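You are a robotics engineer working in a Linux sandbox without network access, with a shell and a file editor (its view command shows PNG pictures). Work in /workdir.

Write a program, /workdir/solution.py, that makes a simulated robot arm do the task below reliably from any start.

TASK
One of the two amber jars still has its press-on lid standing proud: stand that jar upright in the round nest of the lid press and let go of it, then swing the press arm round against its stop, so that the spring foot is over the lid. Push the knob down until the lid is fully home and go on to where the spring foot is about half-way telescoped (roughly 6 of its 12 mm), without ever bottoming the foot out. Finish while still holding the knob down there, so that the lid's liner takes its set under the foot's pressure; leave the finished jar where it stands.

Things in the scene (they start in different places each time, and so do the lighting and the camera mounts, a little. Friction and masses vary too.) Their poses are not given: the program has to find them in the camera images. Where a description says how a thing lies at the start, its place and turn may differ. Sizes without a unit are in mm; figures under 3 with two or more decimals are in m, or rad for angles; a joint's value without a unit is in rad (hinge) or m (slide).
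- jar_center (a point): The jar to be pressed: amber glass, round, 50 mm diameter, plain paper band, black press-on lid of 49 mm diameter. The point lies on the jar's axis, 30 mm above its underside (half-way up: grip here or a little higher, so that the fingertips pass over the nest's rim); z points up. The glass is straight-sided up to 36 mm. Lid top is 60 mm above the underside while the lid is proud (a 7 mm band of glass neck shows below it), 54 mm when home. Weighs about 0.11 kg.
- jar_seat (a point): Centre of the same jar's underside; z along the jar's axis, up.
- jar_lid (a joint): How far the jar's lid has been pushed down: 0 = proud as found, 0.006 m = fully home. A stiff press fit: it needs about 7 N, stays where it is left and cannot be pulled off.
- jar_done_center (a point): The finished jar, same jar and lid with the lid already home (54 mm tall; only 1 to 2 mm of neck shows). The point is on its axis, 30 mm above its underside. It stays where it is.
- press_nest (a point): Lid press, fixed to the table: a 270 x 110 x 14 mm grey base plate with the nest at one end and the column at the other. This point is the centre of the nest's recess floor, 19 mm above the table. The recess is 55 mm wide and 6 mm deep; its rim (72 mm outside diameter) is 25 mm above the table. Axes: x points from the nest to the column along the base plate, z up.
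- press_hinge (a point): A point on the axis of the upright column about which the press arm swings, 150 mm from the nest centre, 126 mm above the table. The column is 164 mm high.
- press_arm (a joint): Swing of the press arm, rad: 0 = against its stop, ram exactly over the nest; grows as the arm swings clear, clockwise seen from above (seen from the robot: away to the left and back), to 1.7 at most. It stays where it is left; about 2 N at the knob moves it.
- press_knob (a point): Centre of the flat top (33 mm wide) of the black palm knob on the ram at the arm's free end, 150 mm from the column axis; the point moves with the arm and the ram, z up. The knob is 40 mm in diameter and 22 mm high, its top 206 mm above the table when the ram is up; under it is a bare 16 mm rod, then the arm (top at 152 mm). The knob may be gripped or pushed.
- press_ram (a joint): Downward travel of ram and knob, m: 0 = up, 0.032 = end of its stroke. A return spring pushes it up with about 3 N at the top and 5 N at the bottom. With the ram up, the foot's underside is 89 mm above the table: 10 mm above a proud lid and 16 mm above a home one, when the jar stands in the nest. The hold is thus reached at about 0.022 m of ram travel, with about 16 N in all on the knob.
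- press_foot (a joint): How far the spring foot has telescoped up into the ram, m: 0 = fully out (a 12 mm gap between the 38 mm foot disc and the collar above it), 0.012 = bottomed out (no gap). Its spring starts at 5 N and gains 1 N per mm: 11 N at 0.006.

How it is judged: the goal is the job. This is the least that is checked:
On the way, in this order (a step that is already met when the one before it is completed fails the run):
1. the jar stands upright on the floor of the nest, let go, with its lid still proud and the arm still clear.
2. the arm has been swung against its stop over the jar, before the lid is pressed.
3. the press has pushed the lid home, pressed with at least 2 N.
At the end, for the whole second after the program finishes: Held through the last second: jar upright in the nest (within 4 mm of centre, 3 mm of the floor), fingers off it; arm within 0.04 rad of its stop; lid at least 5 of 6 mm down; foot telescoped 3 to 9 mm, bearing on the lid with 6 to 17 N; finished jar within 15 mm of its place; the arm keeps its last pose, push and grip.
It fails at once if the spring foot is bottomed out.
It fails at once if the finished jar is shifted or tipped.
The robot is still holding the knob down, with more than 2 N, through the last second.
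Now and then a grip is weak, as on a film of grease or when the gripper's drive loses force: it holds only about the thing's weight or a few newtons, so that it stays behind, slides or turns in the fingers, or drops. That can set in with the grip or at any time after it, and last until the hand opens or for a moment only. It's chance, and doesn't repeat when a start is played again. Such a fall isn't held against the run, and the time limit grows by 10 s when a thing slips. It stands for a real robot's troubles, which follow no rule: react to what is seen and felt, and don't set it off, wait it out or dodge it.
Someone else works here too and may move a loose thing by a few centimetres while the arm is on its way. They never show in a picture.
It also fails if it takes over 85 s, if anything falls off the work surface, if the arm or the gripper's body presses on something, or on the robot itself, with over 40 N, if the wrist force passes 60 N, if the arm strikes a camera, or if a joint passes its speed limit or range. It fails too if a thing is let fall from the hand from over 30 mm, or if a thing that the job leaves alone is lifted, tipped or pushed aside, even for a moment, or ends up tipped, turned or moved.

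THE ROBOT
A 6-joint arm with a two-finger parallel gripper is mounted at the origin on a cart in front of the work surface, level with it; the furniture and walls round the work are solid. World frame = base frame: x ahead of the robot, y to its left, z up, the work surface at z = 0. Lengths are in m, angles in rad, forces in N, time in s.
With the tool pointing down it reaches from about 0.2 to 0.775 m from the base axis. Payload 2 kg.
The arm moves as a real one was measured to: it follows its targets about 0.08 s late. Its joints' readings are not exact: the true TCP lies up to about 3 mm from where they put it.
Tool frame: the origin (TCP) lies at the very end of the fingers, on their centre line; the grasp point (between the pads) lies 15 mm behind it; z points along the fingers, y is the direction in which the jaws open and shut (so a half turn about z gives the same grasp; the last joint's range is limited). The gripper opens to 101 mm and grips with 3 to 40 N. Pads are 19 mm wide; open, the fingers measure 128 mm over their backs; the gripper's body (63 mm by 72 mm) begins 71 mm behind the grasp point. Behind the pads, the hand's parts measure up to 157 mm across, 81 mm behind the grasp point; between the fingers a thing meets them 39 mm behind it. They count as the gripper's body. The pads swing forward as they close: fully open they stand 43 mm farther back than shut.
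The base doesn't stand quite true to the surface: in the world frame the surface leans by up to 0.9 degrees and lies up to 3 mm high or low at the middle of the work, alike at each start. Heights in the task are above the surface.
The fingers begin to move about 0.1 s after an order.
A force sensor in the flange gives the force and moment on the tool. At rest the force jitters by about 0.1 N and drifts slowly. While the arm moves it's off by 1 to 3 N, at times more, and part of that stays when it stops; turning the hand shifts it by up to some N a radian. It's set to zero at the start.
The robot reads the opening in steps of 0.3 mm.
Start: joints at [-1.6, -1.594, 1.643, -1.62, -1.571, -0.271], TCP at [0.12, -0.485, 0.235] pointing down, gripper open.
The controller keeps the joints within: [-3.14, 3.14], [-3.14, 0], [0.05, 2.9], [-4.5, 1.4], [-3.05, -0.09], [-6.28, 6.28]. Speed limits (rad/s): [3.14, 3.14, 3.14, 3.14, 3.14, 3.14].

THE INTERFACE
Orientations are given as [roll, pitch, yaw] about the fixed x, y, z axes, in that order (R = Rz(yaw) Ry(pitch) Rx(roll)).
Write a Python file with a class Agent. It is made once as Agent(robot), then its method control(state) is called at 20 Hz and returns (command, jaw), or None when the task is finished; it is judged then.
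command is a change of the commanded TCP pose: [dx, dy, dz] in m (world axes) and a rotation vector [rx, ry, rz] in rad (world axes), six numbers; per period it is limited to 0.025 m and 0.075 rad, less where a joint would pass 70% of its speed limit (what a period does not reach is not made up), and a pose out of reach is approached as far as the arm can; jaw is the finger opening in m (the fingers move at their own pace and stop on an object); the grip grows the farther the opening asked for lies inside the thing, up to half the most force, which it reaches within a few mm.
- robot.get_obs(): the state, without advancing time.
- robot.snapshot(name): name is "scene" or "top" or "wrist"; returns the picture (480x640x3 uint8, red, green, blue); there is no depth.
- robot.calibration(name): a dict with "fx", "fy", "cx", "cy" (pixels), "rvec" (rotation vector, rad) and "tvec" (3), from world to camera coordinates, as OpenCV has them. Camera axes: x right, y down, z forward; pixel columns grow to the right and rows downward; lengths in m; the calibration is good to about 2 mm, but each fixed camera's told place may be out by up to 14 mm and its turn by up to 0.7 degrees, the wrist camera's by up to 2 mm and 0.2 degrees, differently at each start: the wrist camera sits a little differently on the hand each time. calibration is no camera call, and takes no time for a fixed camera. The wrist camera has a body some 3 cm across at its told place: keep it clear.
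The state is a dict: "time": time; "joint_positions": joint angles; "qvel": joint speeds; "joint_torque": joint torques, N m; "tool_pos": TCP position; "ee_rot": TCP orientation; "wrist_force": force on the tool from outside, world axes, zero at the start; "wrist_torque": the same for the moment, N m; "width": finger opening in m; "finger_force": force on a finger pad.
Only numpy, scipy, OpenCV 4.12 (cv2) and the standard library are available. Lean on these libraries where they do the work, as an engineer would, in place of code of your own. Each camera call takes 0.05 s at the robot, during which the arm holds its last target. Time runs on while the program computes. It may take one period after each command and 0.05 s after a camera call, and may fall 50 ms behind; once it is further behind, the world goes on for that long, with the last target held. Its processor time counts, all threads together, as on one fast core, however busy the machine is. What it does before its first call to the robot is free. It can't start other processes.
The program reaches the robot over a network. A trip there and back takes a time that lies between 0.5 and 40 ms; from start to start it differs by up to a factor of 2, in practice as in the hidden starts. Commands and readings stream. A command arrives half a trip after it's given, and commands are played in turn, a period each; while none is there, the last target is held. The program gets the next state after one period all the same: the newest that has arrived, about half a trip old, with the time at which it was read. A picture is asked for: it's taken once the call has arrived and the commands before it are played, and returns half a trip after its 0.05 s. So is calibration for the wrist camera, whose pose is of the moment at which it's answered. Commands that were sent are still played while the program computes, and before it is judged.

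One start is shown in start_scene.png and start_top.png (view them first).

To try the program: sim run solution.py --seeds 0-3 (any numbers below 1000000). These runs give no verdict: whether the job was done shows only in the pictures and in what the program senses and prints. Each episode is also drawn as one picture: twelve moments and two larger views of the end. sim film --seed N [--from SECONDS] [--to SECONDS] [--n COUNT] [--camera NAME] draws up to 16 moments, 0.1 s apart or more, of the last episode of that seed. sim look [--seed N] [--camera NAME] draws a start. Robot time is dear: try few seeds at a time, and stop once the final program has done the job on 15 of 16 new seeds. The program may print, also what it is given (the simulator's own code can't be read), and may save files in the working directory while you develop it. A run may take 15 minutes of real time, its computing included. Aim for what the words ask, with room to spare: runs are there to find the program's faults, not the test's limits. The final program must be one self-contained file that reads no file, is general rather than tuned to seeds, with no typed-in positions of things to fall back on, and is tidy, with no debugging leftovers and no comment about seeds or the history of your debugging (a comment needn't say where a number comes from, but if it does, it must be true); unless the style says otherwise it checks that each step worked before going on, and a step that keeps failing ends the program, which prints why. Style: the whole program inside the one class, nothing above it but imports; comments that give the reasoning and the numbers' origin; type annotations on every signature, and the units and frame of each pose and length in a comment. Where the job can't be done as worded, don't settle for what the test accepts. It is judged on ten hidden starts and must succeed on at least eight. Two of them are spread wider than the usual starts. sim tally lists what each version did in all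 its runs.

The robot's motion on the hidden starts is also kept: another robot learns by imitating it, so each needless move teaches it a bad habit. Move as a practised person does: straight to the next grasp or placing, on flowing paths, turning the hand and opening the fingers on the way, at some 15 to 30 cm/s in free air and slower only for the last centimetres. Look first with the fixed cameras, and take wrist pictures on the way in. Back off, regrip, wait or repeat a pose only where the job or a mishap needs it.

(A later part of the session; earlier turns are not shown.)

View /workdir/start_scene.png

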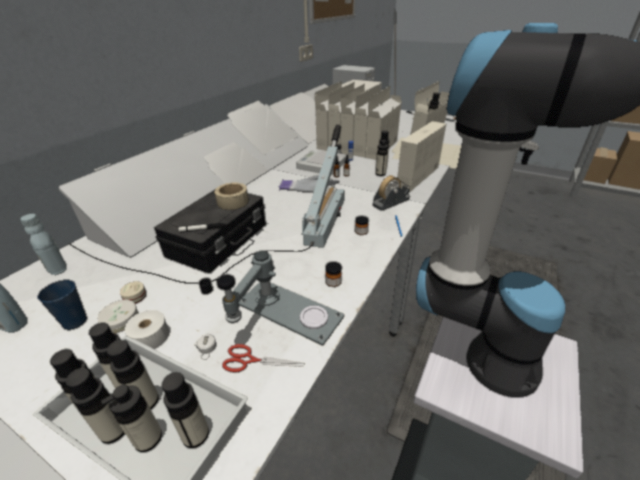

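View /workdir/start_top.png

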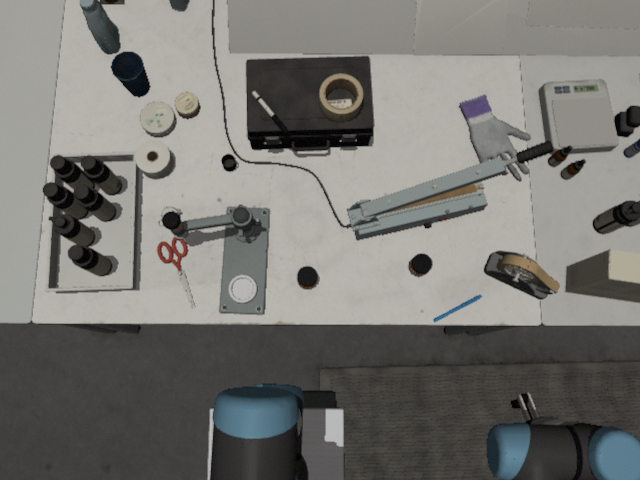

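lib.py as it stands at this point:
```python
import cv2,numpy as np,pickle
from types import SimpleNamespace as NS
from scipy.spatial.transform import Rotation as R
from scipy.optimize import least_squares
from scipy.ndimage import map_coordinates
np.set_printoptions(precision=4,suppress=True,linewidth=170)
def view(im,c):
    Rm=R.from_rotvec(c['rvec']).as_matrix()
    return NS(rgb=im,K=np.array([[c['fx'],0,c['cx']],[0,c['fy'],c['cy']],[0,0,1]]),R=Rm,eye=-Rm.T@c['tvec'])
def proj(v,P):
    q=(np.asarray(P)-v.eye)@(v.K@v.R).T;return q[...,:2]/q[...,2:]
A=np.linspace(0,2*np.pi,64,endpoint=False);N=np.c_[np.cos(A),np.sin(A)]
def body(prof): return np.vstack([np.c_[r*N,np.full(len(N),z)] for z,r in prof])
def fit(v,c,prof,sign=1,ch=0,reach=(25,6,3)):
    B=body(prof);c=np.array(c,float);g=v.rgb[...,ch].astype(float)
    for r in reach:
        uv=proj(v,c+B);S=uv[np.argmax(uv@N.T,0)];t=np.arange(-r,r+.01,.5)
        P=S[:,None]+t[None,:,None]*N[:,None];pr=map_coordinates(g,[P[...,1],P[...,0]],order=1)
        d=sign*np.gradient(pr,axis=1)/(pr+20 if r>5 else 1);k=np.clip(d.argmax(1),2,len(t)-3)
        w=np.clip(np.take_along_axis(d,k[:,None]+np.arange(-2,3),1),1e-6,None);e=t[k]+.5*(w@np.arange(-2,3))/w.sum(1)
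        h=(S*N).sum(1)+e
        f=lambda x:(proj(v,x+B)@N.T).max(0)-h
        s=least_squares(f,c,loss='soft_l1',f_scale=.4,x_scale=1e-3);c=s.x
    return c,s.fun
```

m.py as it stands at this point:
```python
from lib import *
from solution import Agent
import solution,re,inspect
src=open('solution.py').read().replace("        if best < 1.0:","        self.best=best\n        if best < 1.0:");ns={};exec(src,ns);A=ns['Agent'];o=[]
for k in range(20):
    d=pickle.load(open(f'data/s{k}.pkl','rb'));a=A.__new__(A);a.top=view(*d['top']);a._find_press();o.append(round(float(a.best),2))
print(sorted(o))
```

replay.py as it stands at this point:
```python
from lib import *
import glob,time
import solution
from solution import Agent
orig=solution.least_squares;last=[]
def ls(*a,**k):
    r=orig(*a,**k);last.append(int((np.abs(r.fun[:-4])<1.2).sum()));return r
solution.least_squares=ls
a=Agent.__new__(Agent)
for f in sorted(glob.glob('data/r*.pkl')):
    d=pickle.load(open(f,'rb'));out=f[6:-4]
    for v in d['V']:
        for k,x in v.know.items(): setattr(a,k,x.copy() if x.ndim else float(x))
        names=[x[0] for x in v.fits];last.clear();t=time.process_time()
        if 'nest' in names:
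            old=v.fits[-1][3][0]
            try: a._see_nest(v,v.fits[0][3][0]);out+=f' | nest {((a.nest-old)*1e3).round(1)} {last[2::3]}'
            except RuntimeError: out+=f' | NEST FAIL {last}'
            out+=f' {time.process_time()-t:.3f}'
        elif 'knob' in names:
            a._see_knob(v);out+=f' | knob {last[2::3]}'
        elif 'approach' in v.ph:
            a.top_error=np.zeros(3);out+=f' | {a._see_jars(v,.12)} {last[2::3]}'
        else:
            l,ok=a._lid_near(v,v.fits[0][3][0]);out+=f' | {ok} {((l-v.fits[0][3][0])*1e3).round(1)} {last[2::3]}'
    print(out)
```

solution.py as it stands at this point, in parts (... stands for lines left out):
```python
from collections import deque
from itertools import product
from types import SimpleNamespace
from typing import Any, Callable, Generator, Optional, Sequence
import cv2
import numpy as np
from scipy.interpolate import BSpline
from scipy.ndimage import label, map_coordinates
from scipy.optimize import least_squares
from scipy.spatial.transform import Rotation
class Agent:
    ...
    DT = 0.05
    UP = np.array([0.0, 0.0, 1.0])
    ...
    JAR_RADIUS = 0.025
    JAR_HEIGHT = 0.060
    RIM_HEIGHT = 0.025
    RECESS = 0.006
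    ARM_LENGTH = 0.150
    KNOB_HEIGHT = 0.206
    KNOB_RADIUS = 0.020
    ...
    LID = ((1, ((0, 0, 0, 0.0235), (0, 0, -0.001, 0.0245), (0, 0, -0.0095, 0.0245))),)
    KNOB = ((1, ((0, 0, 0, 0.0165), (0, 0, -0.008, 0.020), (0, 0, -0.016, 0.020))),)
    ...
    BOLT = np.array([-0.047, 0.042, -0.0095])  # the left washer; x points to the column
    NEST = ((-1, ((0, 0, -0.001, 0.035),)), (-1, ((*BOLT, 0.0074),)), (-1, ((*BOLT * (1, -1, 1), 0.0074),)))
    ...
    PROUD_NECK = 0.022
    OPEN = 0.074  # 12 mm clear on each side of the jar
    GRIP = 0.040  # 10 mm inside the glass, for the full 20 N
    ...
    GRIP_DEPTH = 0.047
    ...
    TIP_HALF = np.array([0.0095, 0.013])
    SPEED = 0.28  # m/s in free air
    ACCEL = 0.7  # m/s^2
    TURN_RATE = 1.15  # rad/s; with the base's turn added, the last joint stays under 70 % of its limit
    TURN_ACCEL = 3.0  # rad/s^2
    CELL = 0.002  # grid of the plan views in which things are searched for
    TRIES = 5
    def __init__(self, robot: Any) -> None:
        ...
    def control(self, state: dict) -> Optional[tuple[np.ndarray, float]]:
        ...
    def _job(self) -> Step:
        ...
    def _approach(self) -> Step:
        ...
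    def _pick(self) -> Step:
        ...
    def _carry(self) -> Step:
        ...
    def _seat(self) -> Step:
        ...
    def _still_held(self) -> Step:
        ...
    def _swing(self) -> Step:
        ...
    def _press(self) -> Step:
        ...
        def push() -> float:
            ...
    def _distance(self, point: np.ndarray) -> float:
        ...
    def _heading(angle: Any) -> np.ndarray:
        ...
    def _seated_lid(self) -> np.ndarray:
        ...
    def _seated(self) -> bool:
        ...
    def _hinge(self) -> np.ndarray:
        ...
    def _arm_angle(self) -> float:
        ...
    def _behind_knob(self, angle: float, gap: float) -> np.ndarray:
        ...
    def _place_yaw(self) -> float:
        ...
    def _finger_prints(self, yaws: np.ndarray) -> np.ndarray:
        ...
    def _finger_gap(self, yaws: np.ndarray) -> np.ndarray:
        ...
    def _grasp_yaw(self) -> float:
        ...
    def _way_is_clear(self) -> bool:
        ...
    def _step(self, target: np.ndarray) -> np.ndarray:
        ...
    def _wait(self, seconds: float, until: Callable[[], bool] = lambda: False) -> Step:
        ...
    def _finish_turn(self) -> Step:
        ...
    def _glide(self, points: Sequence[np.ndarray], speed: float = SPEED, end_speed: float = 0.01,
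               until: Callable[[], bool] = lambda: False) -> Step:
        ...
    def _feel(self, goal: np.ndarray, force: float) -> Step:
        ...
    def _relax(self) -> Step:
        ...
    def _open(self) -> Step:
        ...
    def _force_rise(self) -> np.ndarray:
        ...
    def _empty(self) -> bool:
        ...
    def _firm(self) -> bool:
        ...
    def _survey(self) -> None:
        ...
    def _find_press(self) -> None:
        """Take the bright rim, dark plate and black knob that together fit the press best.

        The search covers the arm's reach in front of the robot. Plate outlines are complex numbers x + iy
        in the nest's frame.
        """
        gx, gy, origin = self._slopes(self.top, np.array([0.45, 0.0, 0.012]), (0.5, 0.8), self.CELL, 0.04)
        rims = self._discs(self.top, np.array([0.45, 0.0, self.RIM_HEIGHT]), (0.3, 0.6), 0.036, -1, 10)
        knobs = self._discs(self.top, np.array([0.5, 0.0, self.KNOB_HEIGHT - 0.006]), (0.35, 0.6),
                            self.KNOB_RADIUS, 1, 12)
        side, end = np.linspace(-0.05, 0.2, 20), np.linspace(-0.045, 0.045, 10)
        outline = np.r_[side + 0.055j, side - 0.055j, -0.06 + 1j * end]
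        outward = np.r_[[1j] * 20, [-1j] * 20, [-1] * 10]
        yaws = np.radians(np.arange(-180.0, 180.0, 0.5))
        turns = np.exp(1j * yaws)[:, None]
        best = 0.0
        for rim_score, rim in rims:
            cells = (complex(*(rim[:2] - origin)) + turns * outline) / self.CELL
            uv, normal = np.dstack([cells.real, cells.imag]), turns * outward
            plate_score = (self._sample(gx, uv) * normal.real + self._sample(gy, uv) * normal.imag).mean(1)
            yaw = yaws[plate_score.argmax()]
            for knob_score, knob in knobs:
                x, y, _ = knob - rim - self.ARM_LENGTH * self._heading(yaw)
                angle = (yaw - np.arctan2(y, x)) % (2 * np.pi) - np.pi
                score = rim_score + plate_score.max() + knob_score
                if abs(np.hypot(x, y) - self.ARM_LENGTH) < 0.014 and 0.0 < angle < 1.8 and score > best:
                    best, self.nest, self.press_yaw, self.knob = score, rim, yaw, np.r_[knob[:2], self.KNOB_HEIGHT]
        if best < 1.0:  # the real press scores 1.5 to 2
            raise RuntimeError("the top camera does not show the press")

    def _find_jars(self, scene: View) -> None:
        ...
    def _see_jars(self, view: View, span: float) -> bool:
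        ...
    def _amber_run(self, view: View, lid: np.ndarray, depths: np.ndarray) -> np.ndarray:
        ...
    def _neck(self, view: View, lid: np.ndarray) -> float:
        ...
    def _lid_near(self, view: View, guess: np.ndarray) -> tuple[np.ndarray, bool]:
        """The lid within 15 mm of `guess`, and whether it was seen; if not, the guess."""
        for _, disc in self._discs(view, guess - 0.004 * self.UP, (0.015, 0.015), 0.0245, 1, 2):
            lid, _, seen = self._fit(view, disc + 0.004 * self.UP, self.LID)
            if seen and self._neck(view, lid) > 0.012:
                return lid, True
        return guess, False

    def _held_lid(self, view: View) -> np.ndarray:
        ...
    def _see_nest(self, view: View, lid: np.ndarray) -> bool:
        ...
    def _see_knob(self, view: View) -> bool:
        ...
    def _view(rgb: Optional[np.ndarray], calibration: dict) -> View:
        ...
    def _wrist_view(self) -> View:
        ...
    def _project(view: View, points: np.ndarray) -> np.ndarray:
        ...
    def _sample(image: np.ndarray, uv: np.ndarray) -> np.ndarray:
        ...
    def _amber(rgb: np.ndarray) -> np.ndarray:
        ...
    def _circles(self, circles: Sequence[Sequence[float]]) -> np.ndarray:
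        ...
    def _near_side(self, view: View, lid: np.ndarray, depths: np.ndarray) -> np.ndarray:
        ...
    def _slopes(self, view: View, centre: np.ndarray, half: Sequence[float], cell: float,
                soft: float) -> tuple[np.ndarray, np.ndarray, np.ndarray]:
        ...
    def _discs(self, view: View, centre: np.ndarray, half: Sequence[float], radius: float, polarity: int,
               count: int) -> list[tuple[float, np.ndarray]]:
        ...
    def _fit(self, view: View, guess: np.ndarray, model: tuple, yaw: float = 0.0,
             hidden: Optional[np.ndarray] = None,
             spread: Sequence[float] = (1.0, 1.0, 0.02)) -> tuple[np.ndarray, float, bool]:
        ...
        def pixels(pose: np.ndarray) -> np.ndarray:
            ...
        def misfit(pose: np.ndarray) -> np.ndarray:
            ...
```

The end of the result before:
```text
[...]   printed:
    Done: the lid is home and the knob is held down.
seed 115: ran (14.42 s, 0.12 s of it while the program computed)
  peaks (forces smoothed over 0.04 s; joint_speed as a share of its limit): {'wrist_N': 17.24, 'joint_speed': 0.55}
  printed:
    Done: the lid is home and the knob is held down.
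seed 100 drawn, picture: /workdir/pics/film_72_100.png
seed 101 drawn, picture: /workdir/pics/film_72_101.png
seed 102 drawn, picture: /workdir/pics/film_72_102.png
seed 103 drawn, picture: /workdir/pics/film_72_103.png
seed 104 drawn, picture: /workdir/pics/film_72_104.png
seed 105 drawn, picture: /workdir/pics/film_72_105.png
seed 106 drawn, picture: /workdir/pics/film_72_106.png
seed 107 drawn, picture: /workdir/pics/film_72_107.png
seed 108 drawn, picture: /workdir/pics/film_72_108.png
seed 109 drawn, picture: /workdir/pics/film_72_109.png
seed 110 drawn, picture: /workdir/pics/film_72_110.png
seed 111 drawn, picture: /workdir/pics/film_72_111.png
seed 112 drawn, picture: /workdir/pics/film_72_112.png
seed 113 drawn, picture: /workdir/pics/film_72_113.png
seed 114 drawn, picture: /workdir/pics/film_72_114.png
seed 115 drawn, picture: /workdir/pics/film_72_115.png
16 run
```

```bash
cd /workdir; cat solution.py hook.py > dev.py; sim run dev.py --seeds 102; python3 - <<'E'
import cv2,numpy as np
T=[]
for s in range(100,116):
    im=cv2.imread(f'pics/film_72_{s}.png');a=im[740:1000,200:420];b=cv2.resize(im[790:1000,720:1080],(446,260));t=np.hstack([a,b]);cv2.putText(t,str(s),(2,18),0,.6,(0,0,255),2);T.append(t)
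T+= [T[0]*0]*2
cv2.imwrite('z.png',np.vstack([np.hstack(T[i:i+3]) for i in range(0,18,3)]))
E
```

View /workdir/z.png

```text
seed 102: ran (17.14 s, 0.12 s of it while the program computed)
  peaks (forces smoothed over 0.04 s; joint_speed as a share of its limit): {'wrist_N': 16.67, 'joint_speed': 0.49}; upsets: ['jar was moved 26 mm at 1.3 s']
  printed:
     t=2.31 lid [ 432.  -384.8   55.8] -0.017 True d [ 2.  -0.8 -4.2] tcp [ 448.9 -383.5  103.5] neck 23.8
     t=3.38 lid [ 432.2 -384.6   57. ] 0.021 True d [2.3 0.2 1.2] tcp [ 431.9 -384.7   10.3] neck 25.8
     t=6.44 lid [489.8 119.5 122.8] -3.245 False d [-0.  -0.3  0.7] tcp [489.6 119.8  75. ] neck 25.4
     t=6.44 nest [471.9 107.6  23.9] -0.085 True d [ 0.1  0.  -1.1] tcp [489.6 119.8  75. ] 
     t=7.59 touch [471.6 107.9  28.8] stop err 
     t=7.95 lid [466.6 107.2  72.3] -0.002 False d [ 0.7 -0.4 -5.6] tcp [471.6 107.9  28.8] neck 7.4
     t=7.95 lid [466.4  85.9  73.3] -0.011 False d [ 0.5 -1.7 -4.6] tcp [471.6 107.9  28.8] neck 15.4
    The jar does not stand on the nest's floor.
     t=9.02 lid [471.7 107.4  75.8] 0.006 True d [ 1.9 -0.2 -2.1] tcp [456.5 107.6 119.1] neck 25.0
     t=10.78 knob [606.4 244.1 205.3] -0.001 True d [0.5 0.5 0.4] tcp [644.6 241.1 231. ] 
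     t=13.43 touch [478.7 140.4 188.4] stop err [ 0.2 -0.2  0.1]
    Done: the lid is home and the knob is held down.
    key 2598_-737 cpu [0.129, 0.03, 0.027, 0.028] final F [-5.   0.4 16.2] depth 18.6
seed 102 drawn, picture: /workdir/pics/film_73_102.png
1 run
```

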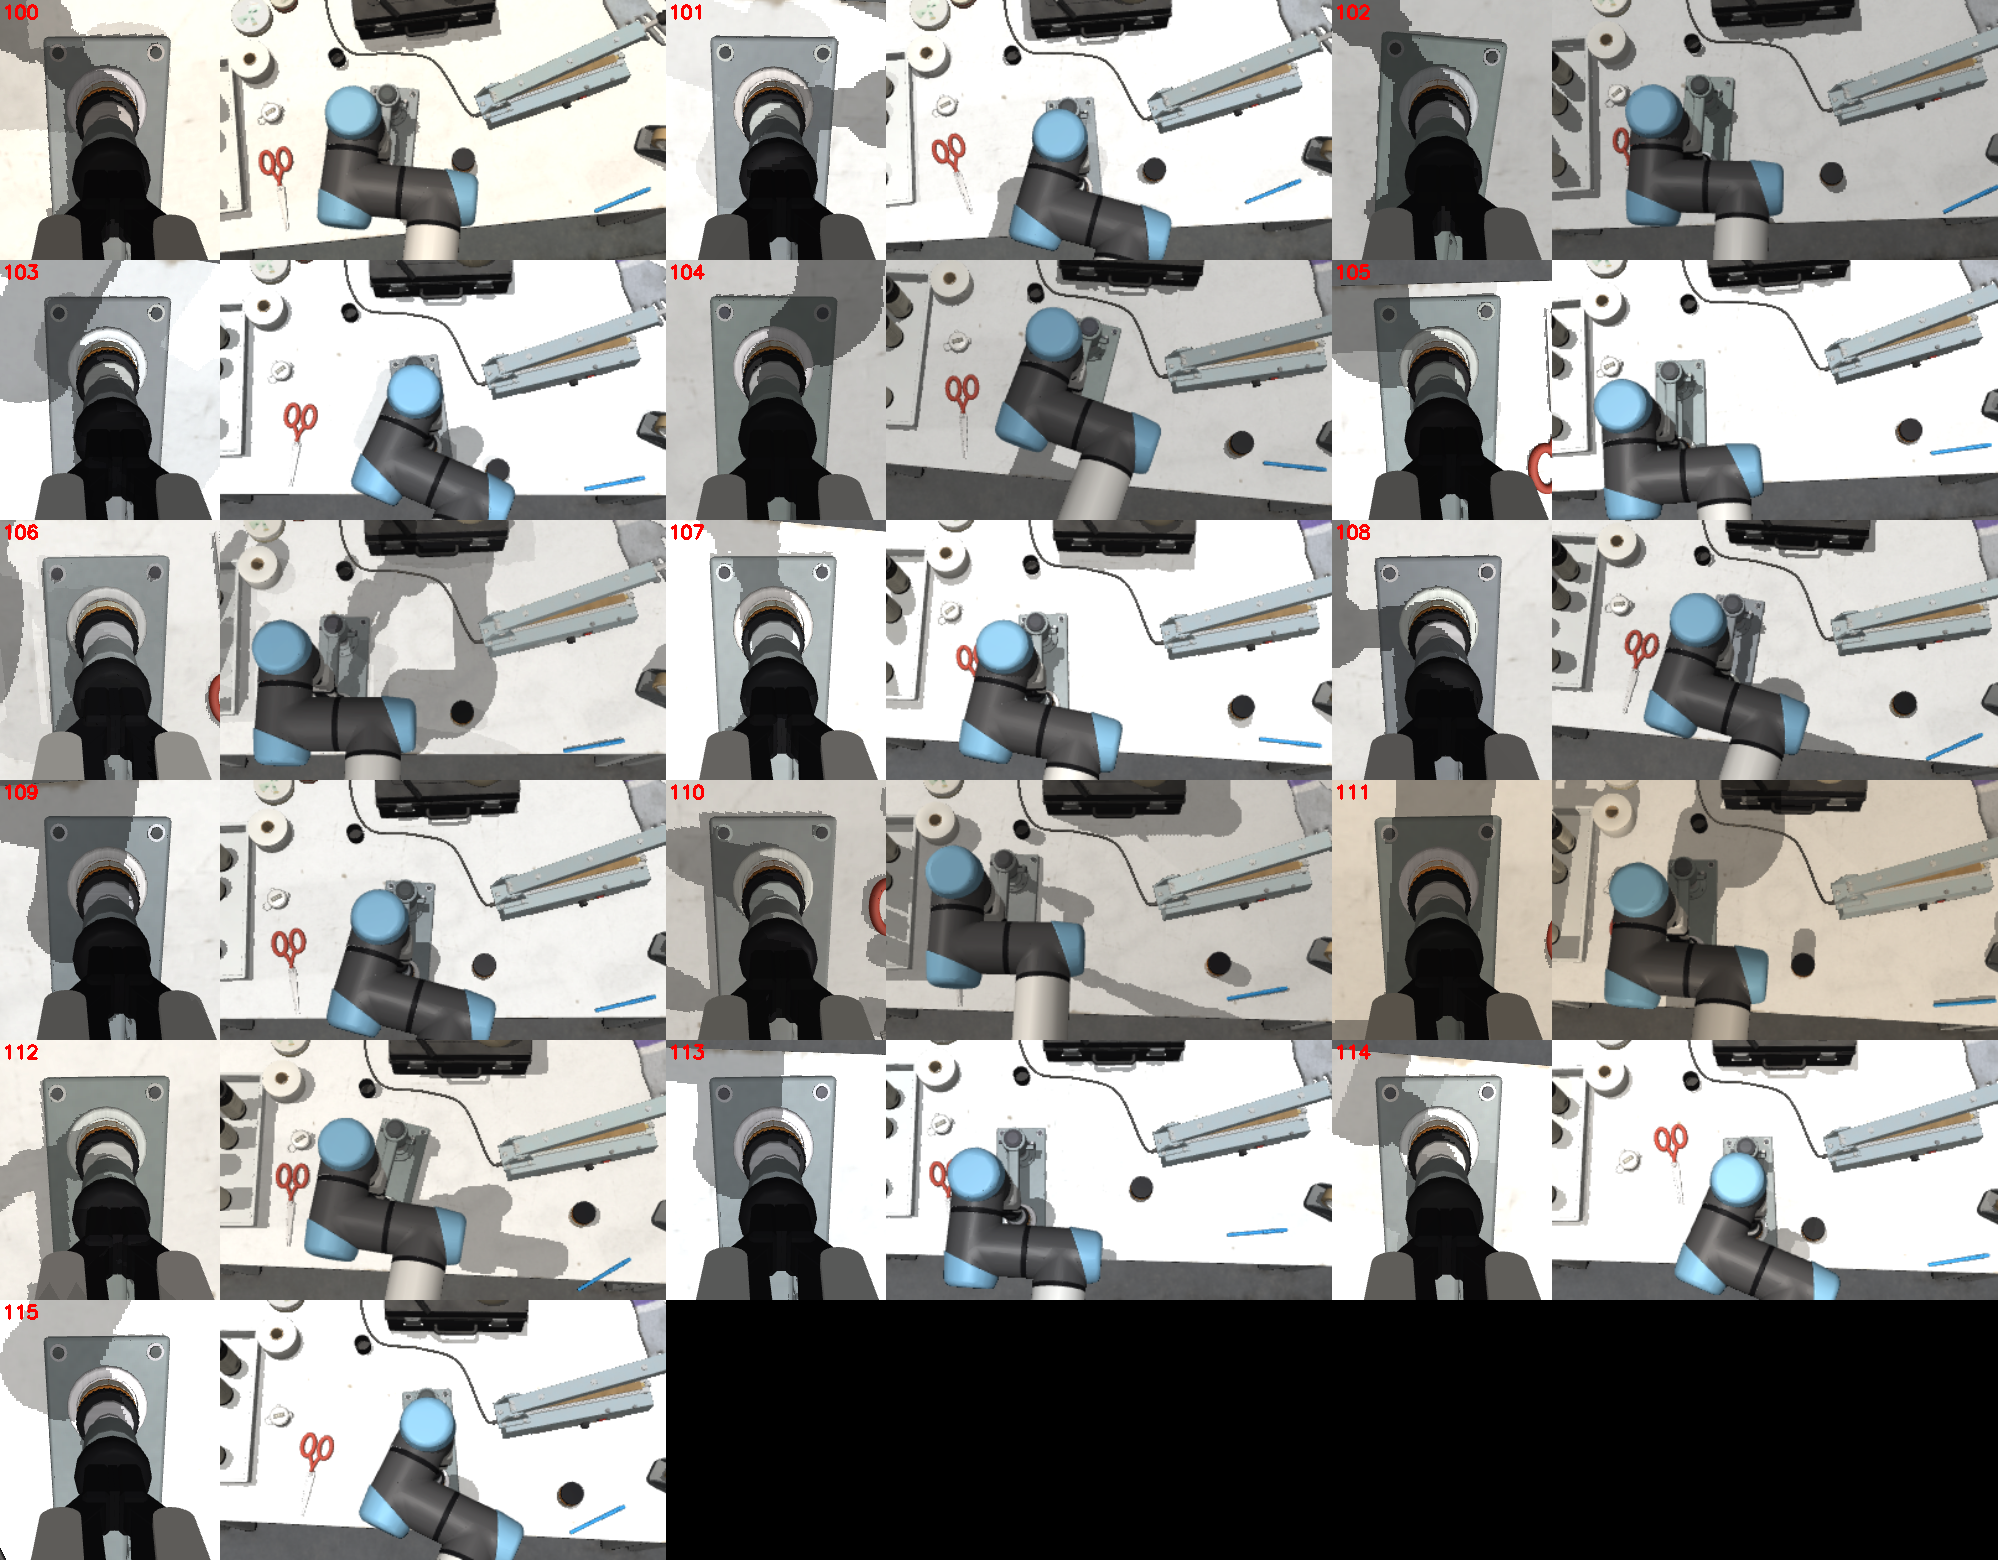

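```bash
cd /workdir; python3 - <<'E'
s=open('solution.py').read()
def rep(a,b):
    global s
    assert s.count(a)==1,(s.count(a),a)
    s=s.replace(a,b)
rep('''        for _, disc in self._discs(view, guess - 0.004 * self.UP, (0.015, 0.015), 0.0245, 1, 2):
            lid, _, seen = self._fit(view, disc + 0.004 * self.UP, self.LID)
''','''        discs = self._discs(view, guess - 0.004 * self.UP, (0.015, 0.015), 0.0245, 1, 2)
        for start in [guess] + [disc + 0.004 * self.UP for _, disc in discs]:
            lid, _, seen = self._fit(view, start, self.LID)
''')
rep("scores 1.5 to 2","scores about 2")
open('solution.py','w').write(s)
E
cat > m.py <<'E'
from lib import *
import glob
from solution import Agent
a=Agent.__new__(Agent);E=[]
for f in glob.glob('data/r*.pkl'):
    d=pickle.load(open(f,'rb'))
    for v in d['V']:
        for k,x in v.know.items(): setattr(a,k,x.copy())
        if v.ph.startswith('_seat') and v.a['width']>.06:
            a.jar,ok=a._lid_near(v,a._seated_lid());E.append((ok,a._seated(),*(a.jar-a._seated_lid())*1e3))
        elif v.ph.startswith('_pick') and 'approach' not in v.ph:
            l,ok=a._lid_near(v,a.jar)
            if not ok or np.abs(l-a.jar).max()>.003: print('pick',f,ok,l-a.jar)
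E=np.array(E,float);print(len(E),E.min(0),E.max(0))
E
python3 m.py && sim run solution.py --seeds 200-215 | grep -v drawn
```

```text
29 [ 1.      1.     -0.3523 -0.3352 -1.7806] [1.     1.     0.5236 0.141  0.4876]
seed 200: ran (16.42 s, 0.11 s of it while the program computed)
  peaks (forces smoothed over 0.04 s; joint_speed as a share of its limit): {'wrist_N': 17.26, 'joint_speed': 0.49}
  printed:
    Done: the lid is home and the knob is held down.
seed 201: ran (15.34 s, 0.12 s of it while the program computed)
  peaks (forces smoothed over 0.04 s; joint_speed as a share of its limit): {'wrist_N': 16.8, 'joint_speed': 0.5}
  printed:
    Done: the lid is home and the knob is held down.
seed 202: ran (15.17 s, 0.11 s of it while the program computed)
  peaks (forces smoothed over 0.04 s; joint_speed as a share of its limit): {'wrist_N': 16.96, 'joint_speed': 0.52}
  printed:
    Done: the lid is home and the knob is held down.
seed 203: ran (15.6 s, 0.12 s of it while the program computed)
  peaks (forces smoothed over 0.04 s; joint_speed as a share of its limit): {'wrist_N': 16.65, 'joint_speed': 0.53}; upsets: ['jar was moved 23 mm at 1.4 s']
  printed:
    Done: the lid is home and the knob is held down.
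seed 204: ran (15.25 s, 0.11 s of it while the program computed)
  peaks (forces smoothed over 0.04 s; joint_speed as a share of its limit): {'wrist_N': 16.69, 'joint_speed': 0.53}
  printed:
    Done: the lid is home and the knob is held down.
seed 205: ran (15.97 s, 0.12 s of it while the program computed)
  peaks (forces smoothed over 0.04 s; joint_speed as a share of its limit): {'wrist_N': 17.05, 'joint_speed': 0.5}; upsets: ['jar was moved 21 mm at 1.6 s']
  printed:
    Done: the lid is home and the knob is held down.
seed 206: ran (15.39 s, 0.1 s of it while the program computed)
  peaks (forces smoothed over 0.04 s; joint_speed as a share of its limit): {'wrist_N': 16.92, 'joint_speed': 0.55}; upsets: ['jar was moved 22 mm at 2.1 s']
  printed:
    Done: the lid is home and the knob is held down.
seed 207: ran (15.47 s, 0.12 s of it while the program computed)
  peaks (forces smoothed over 0.04 s; joint_speed as a share of its limit): {'wrist_N': 17.04, 'joint_speed': 0.52}; upsets: ['jar was moved 16 mm at 1.0 s']
  printed:
    Done: the lid is home and the knob is held down.
seed 208: ran (15.68 s, 0.11 s of it while the program computed)
  peaks (forces smoothed over 0.04 s; joint_speed as a share of its limit): {'wrist_N': 17.45, 'joint_speed': 0.5}
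  printed:
    Done: the lid is home and the knob is held down.
seed 209: ran (15.51 s, 0.11 s of it while the program computed)
  peaks (forces smoothed over 0.04 s; joint_speed as a share of its limit): {'wrist_N': 17.24, 'joint_speed': 0.52}
  printed:
    Done: the lid is home and the knob is held down.
seed 210: ran (16.02 s, 0.12 s of it while the program computed)
  peaks (forces smoothed over 0.04 s; joint_speed as a share of its limit): {'wrist_N': 17.17, 'joint_speed': 0.47}; upsets: ['jar was moved 23 mm at 1.4 s']
  printed:
    Done: the lid is home and the knob is held down.
seed 211: ran (15.12 s, 0.1 s of it while the program computed)
  peaks (forces smoothed over 0.04 s; joint_speed as a share of its limit): {'wrist_N': 16.63, 'joint_speed': 0.55}; upsets: ['jar was moved 22 mm at 1.7 s']
  printed:
    Done: the lid is home and the knob is held down.
seed 212: ran (14.67 s, 0.11 s of it while the program computed)
  peaks (forces smoothed over 0.04 s; joint_speed as a share of its limit): {'wrist_N': 16.94, 'joint_speed': 0.53}
  printed:
    Done: the lid is home and the knob is held down.
seed 213: ran (15.61 s, 0.12 s of it while the program computed)
  peaks (forces smoothed over 0.04 s; joint_speed as a share of its limit): {'wrist_N': 17.57, 'joint_speed': 0.52}
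  printed:
    Done: the lid is home and the knob is held down.
seed 214: ran (15.16 s, 0.12 s of it while the program computed)
  peaks (forces smoothed over 0.04 s; joint_speed as a share of its limit): {'wrist_N': 17.48, 'joint_speed': 0.57}; upsets: ['jar was moved 24 mm at 1.8 s']
  printed:
    Done: the lid is home and the knob is held down.
seed 215: ran (14.96 s, 0.12 s of it while the program computed)
  peaks (forces smoothed over 0.04 s; joint_speed as a share of its limit): {'wrist_N': 17.46, 'joint_speed': 0.57}; upsets: ['jar was moved 25 mm at 1.7 s']
  printed:
    Done: the lid is home and the knob is held down.
16 run
```

```bash
cd /workdir; python3 - <<'E'
import cv2,numpy as np,glob
T=[]
for s in range(200,216):
    im=cv2.imread(glob.glob(f'pics/film_*_{s}.png')[0]);t=np.hstack([im[740:1000,200:420],cv2.resize(im[790:1000,720:1080],(446,260))]);cv2.putText(t,str(s),(2,18),0,.6,(0,0,255),2);T.append(t)
T+= [T[0]*0]*2
cv2.imwrite('z.png',np.vstack([np.hstack(T[i:i+3]) for i in range(0,18,3)]))
E
sim tally | tail -25; grep -n -i "seed\|debug\|open(" solution.py
```

View /workdir/z.png

```text
versions 1-5: 23 runs
version 6, dev.py: 2 runs, on seeds 0-1; peak wrist force 16 N, highest fall 0 mm, largest shift of a thing to be left alone 0 mm
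version 7, dev.py: 6 runs, on seeds 2-7; peak wrist force 18 N, highest fall 11 mm, largest shift of a thing to be left alone 0 mm
version 8, dev2.py: 4 runs, on seeds 8-11; peak wrist force 17 N, highest fall 0 mm, largest shift of a thing to be left alone 0 mm
version 9, dev.py: 10 runs, on seeds 4-5,12-19; peak wrist force 18 N, highest fall 0 mm, largest shift of a thing to be left alone 0 mm
version 10, dev2.py: 1 runs, on seeds 17; peak wrist force 17 N, highest fall 0 mm, largest shift of a thing to be left alone 0 mm
version 11, dev2.py: 3 runs, on seeds 20-22; peak wrist force 17 N, highest fall 72 mm, largest shift of a thing to be left alone 2 mm
version 12, dev2.py: 2 runs, on seeds 23-24; peak wrist force 17 N, highest fall 0 mm, largest shift of a thing to be left alone 0 mm
version 13, dev2.py: 1 runs, on seeds 25; peak wrist force 17 N, highest fall 0 mm, largest shift of a thing to be left alone 0 mm
version 14, dev.py: 4 runs, on seeds 26-29; peak wrist force 17 N, highest fall 0 mm, largest shift of a thing to be left alone 0 mm
version 15, solution.py: 16 runs, on seeds 100-115; peak wrist force 18 N, highest fall 0 mm, largest shift of a thing to be left alone 0 mm
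version 16, dev.py: 1 runs, on seeds 102; peak wrist force 17 N, highest fall 0 mm, largest shift of a thing to be left alone 0 mm
version 17, solution.py as it stands: 16 runs, on seeds 200-215; peak wrist force 18 N, highest fall 0 mm, largest shift of a thing to be left alone 0 mm
121:            yield from self._open()
174:            yield from self._open()
220:        yield from self._open()
427:    def _open(self) -> Step:
```

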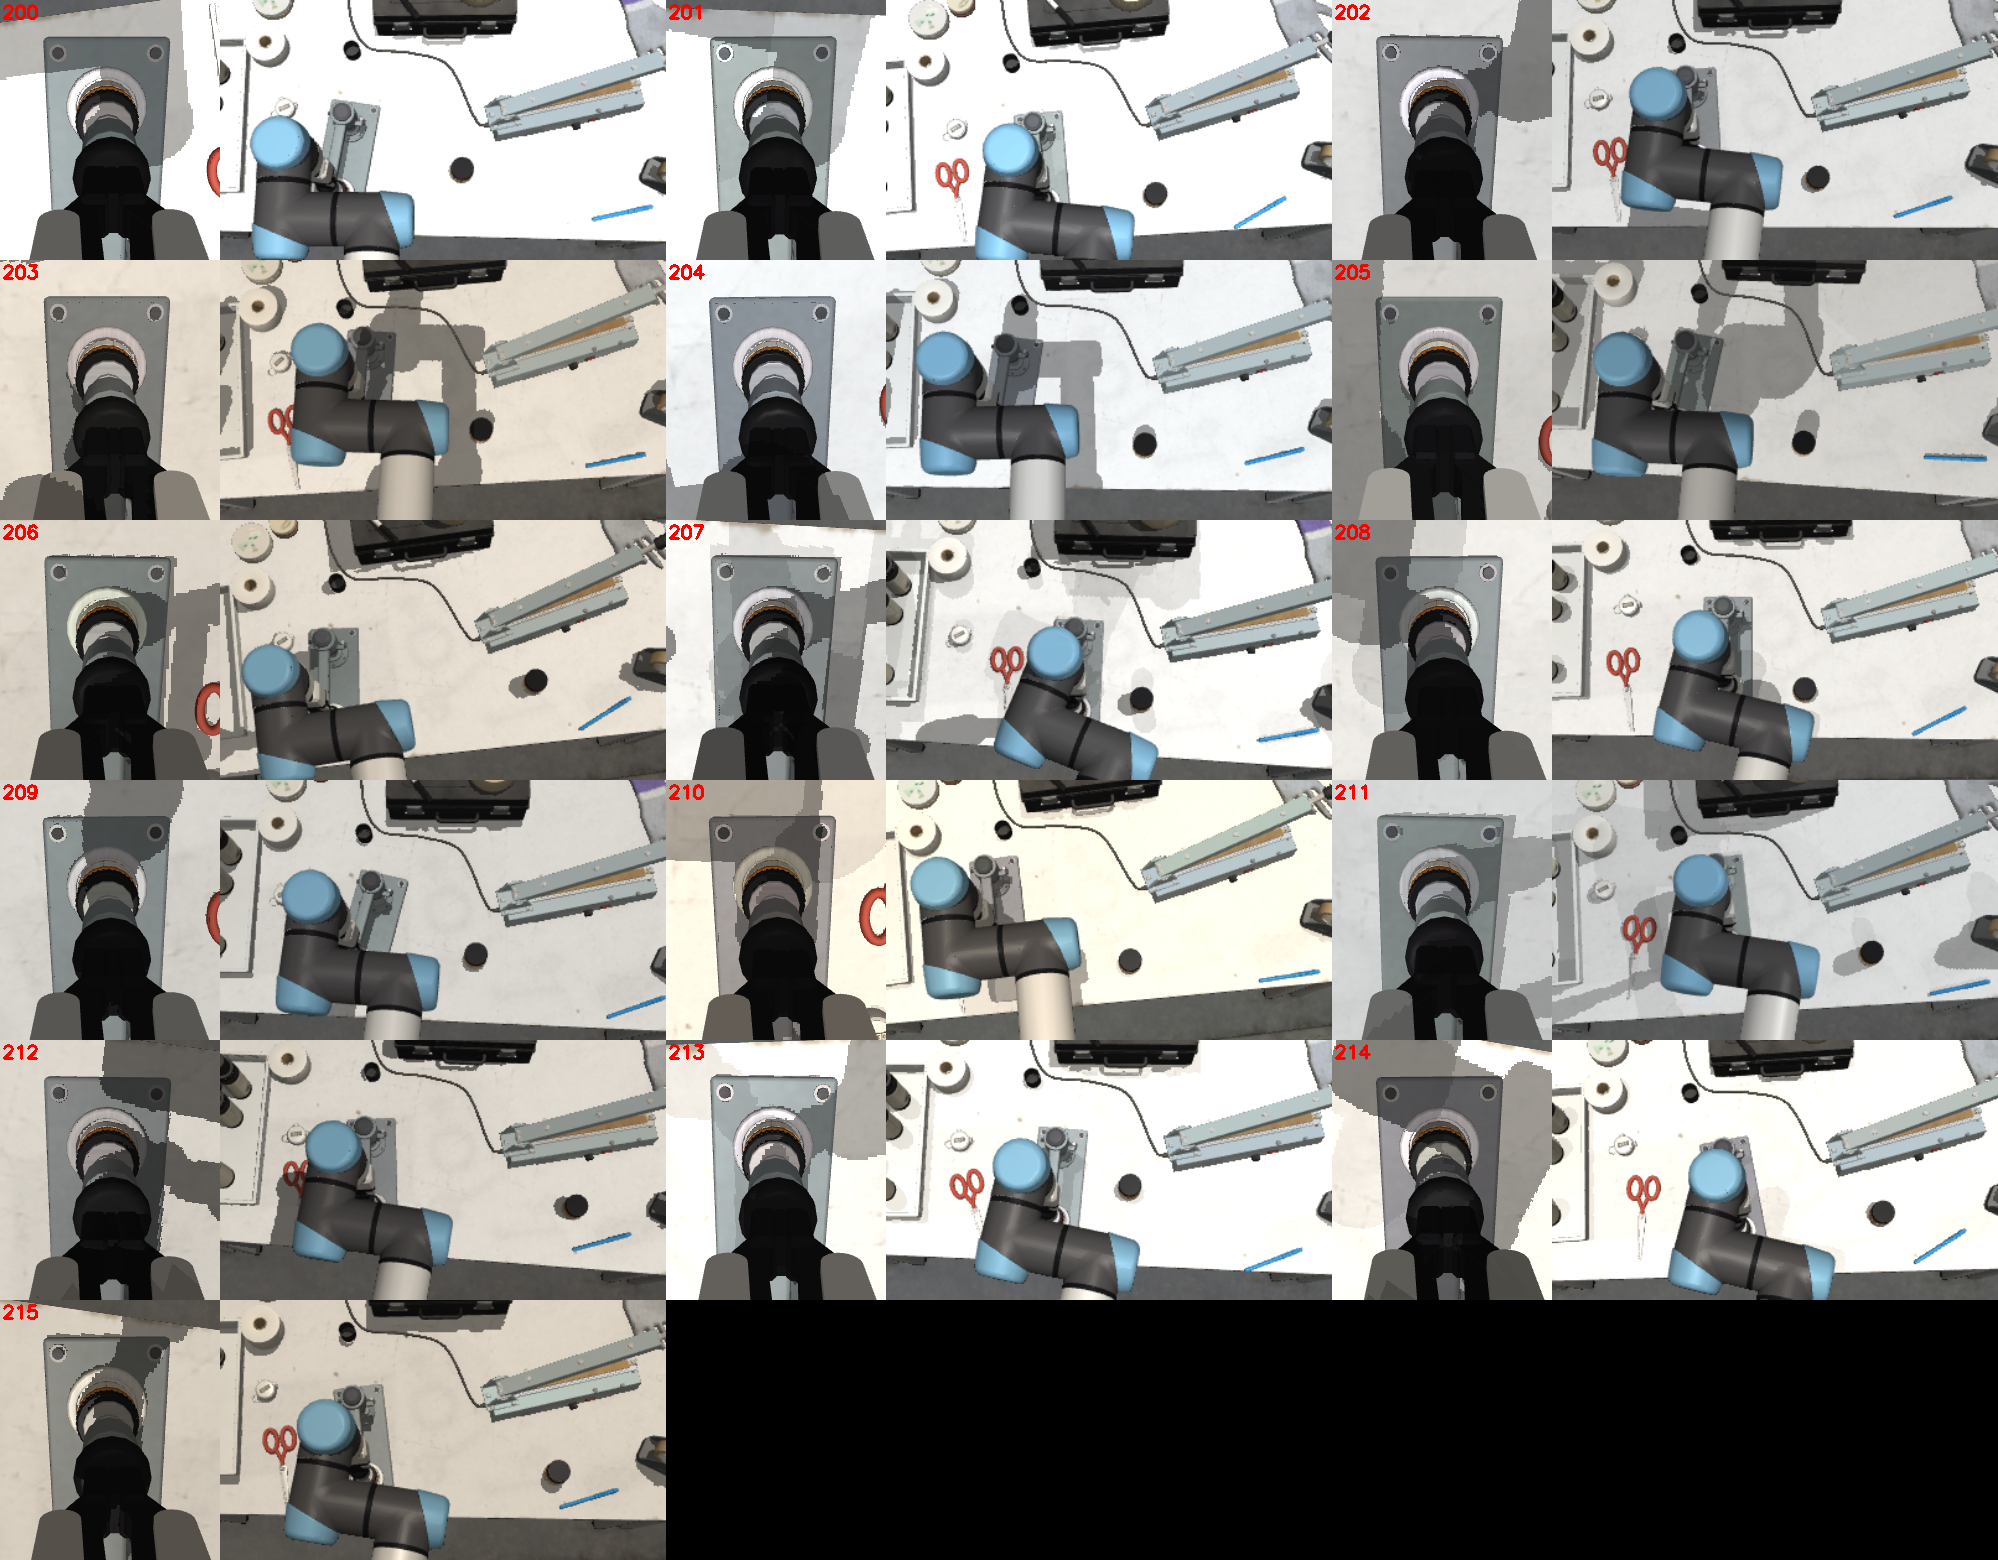

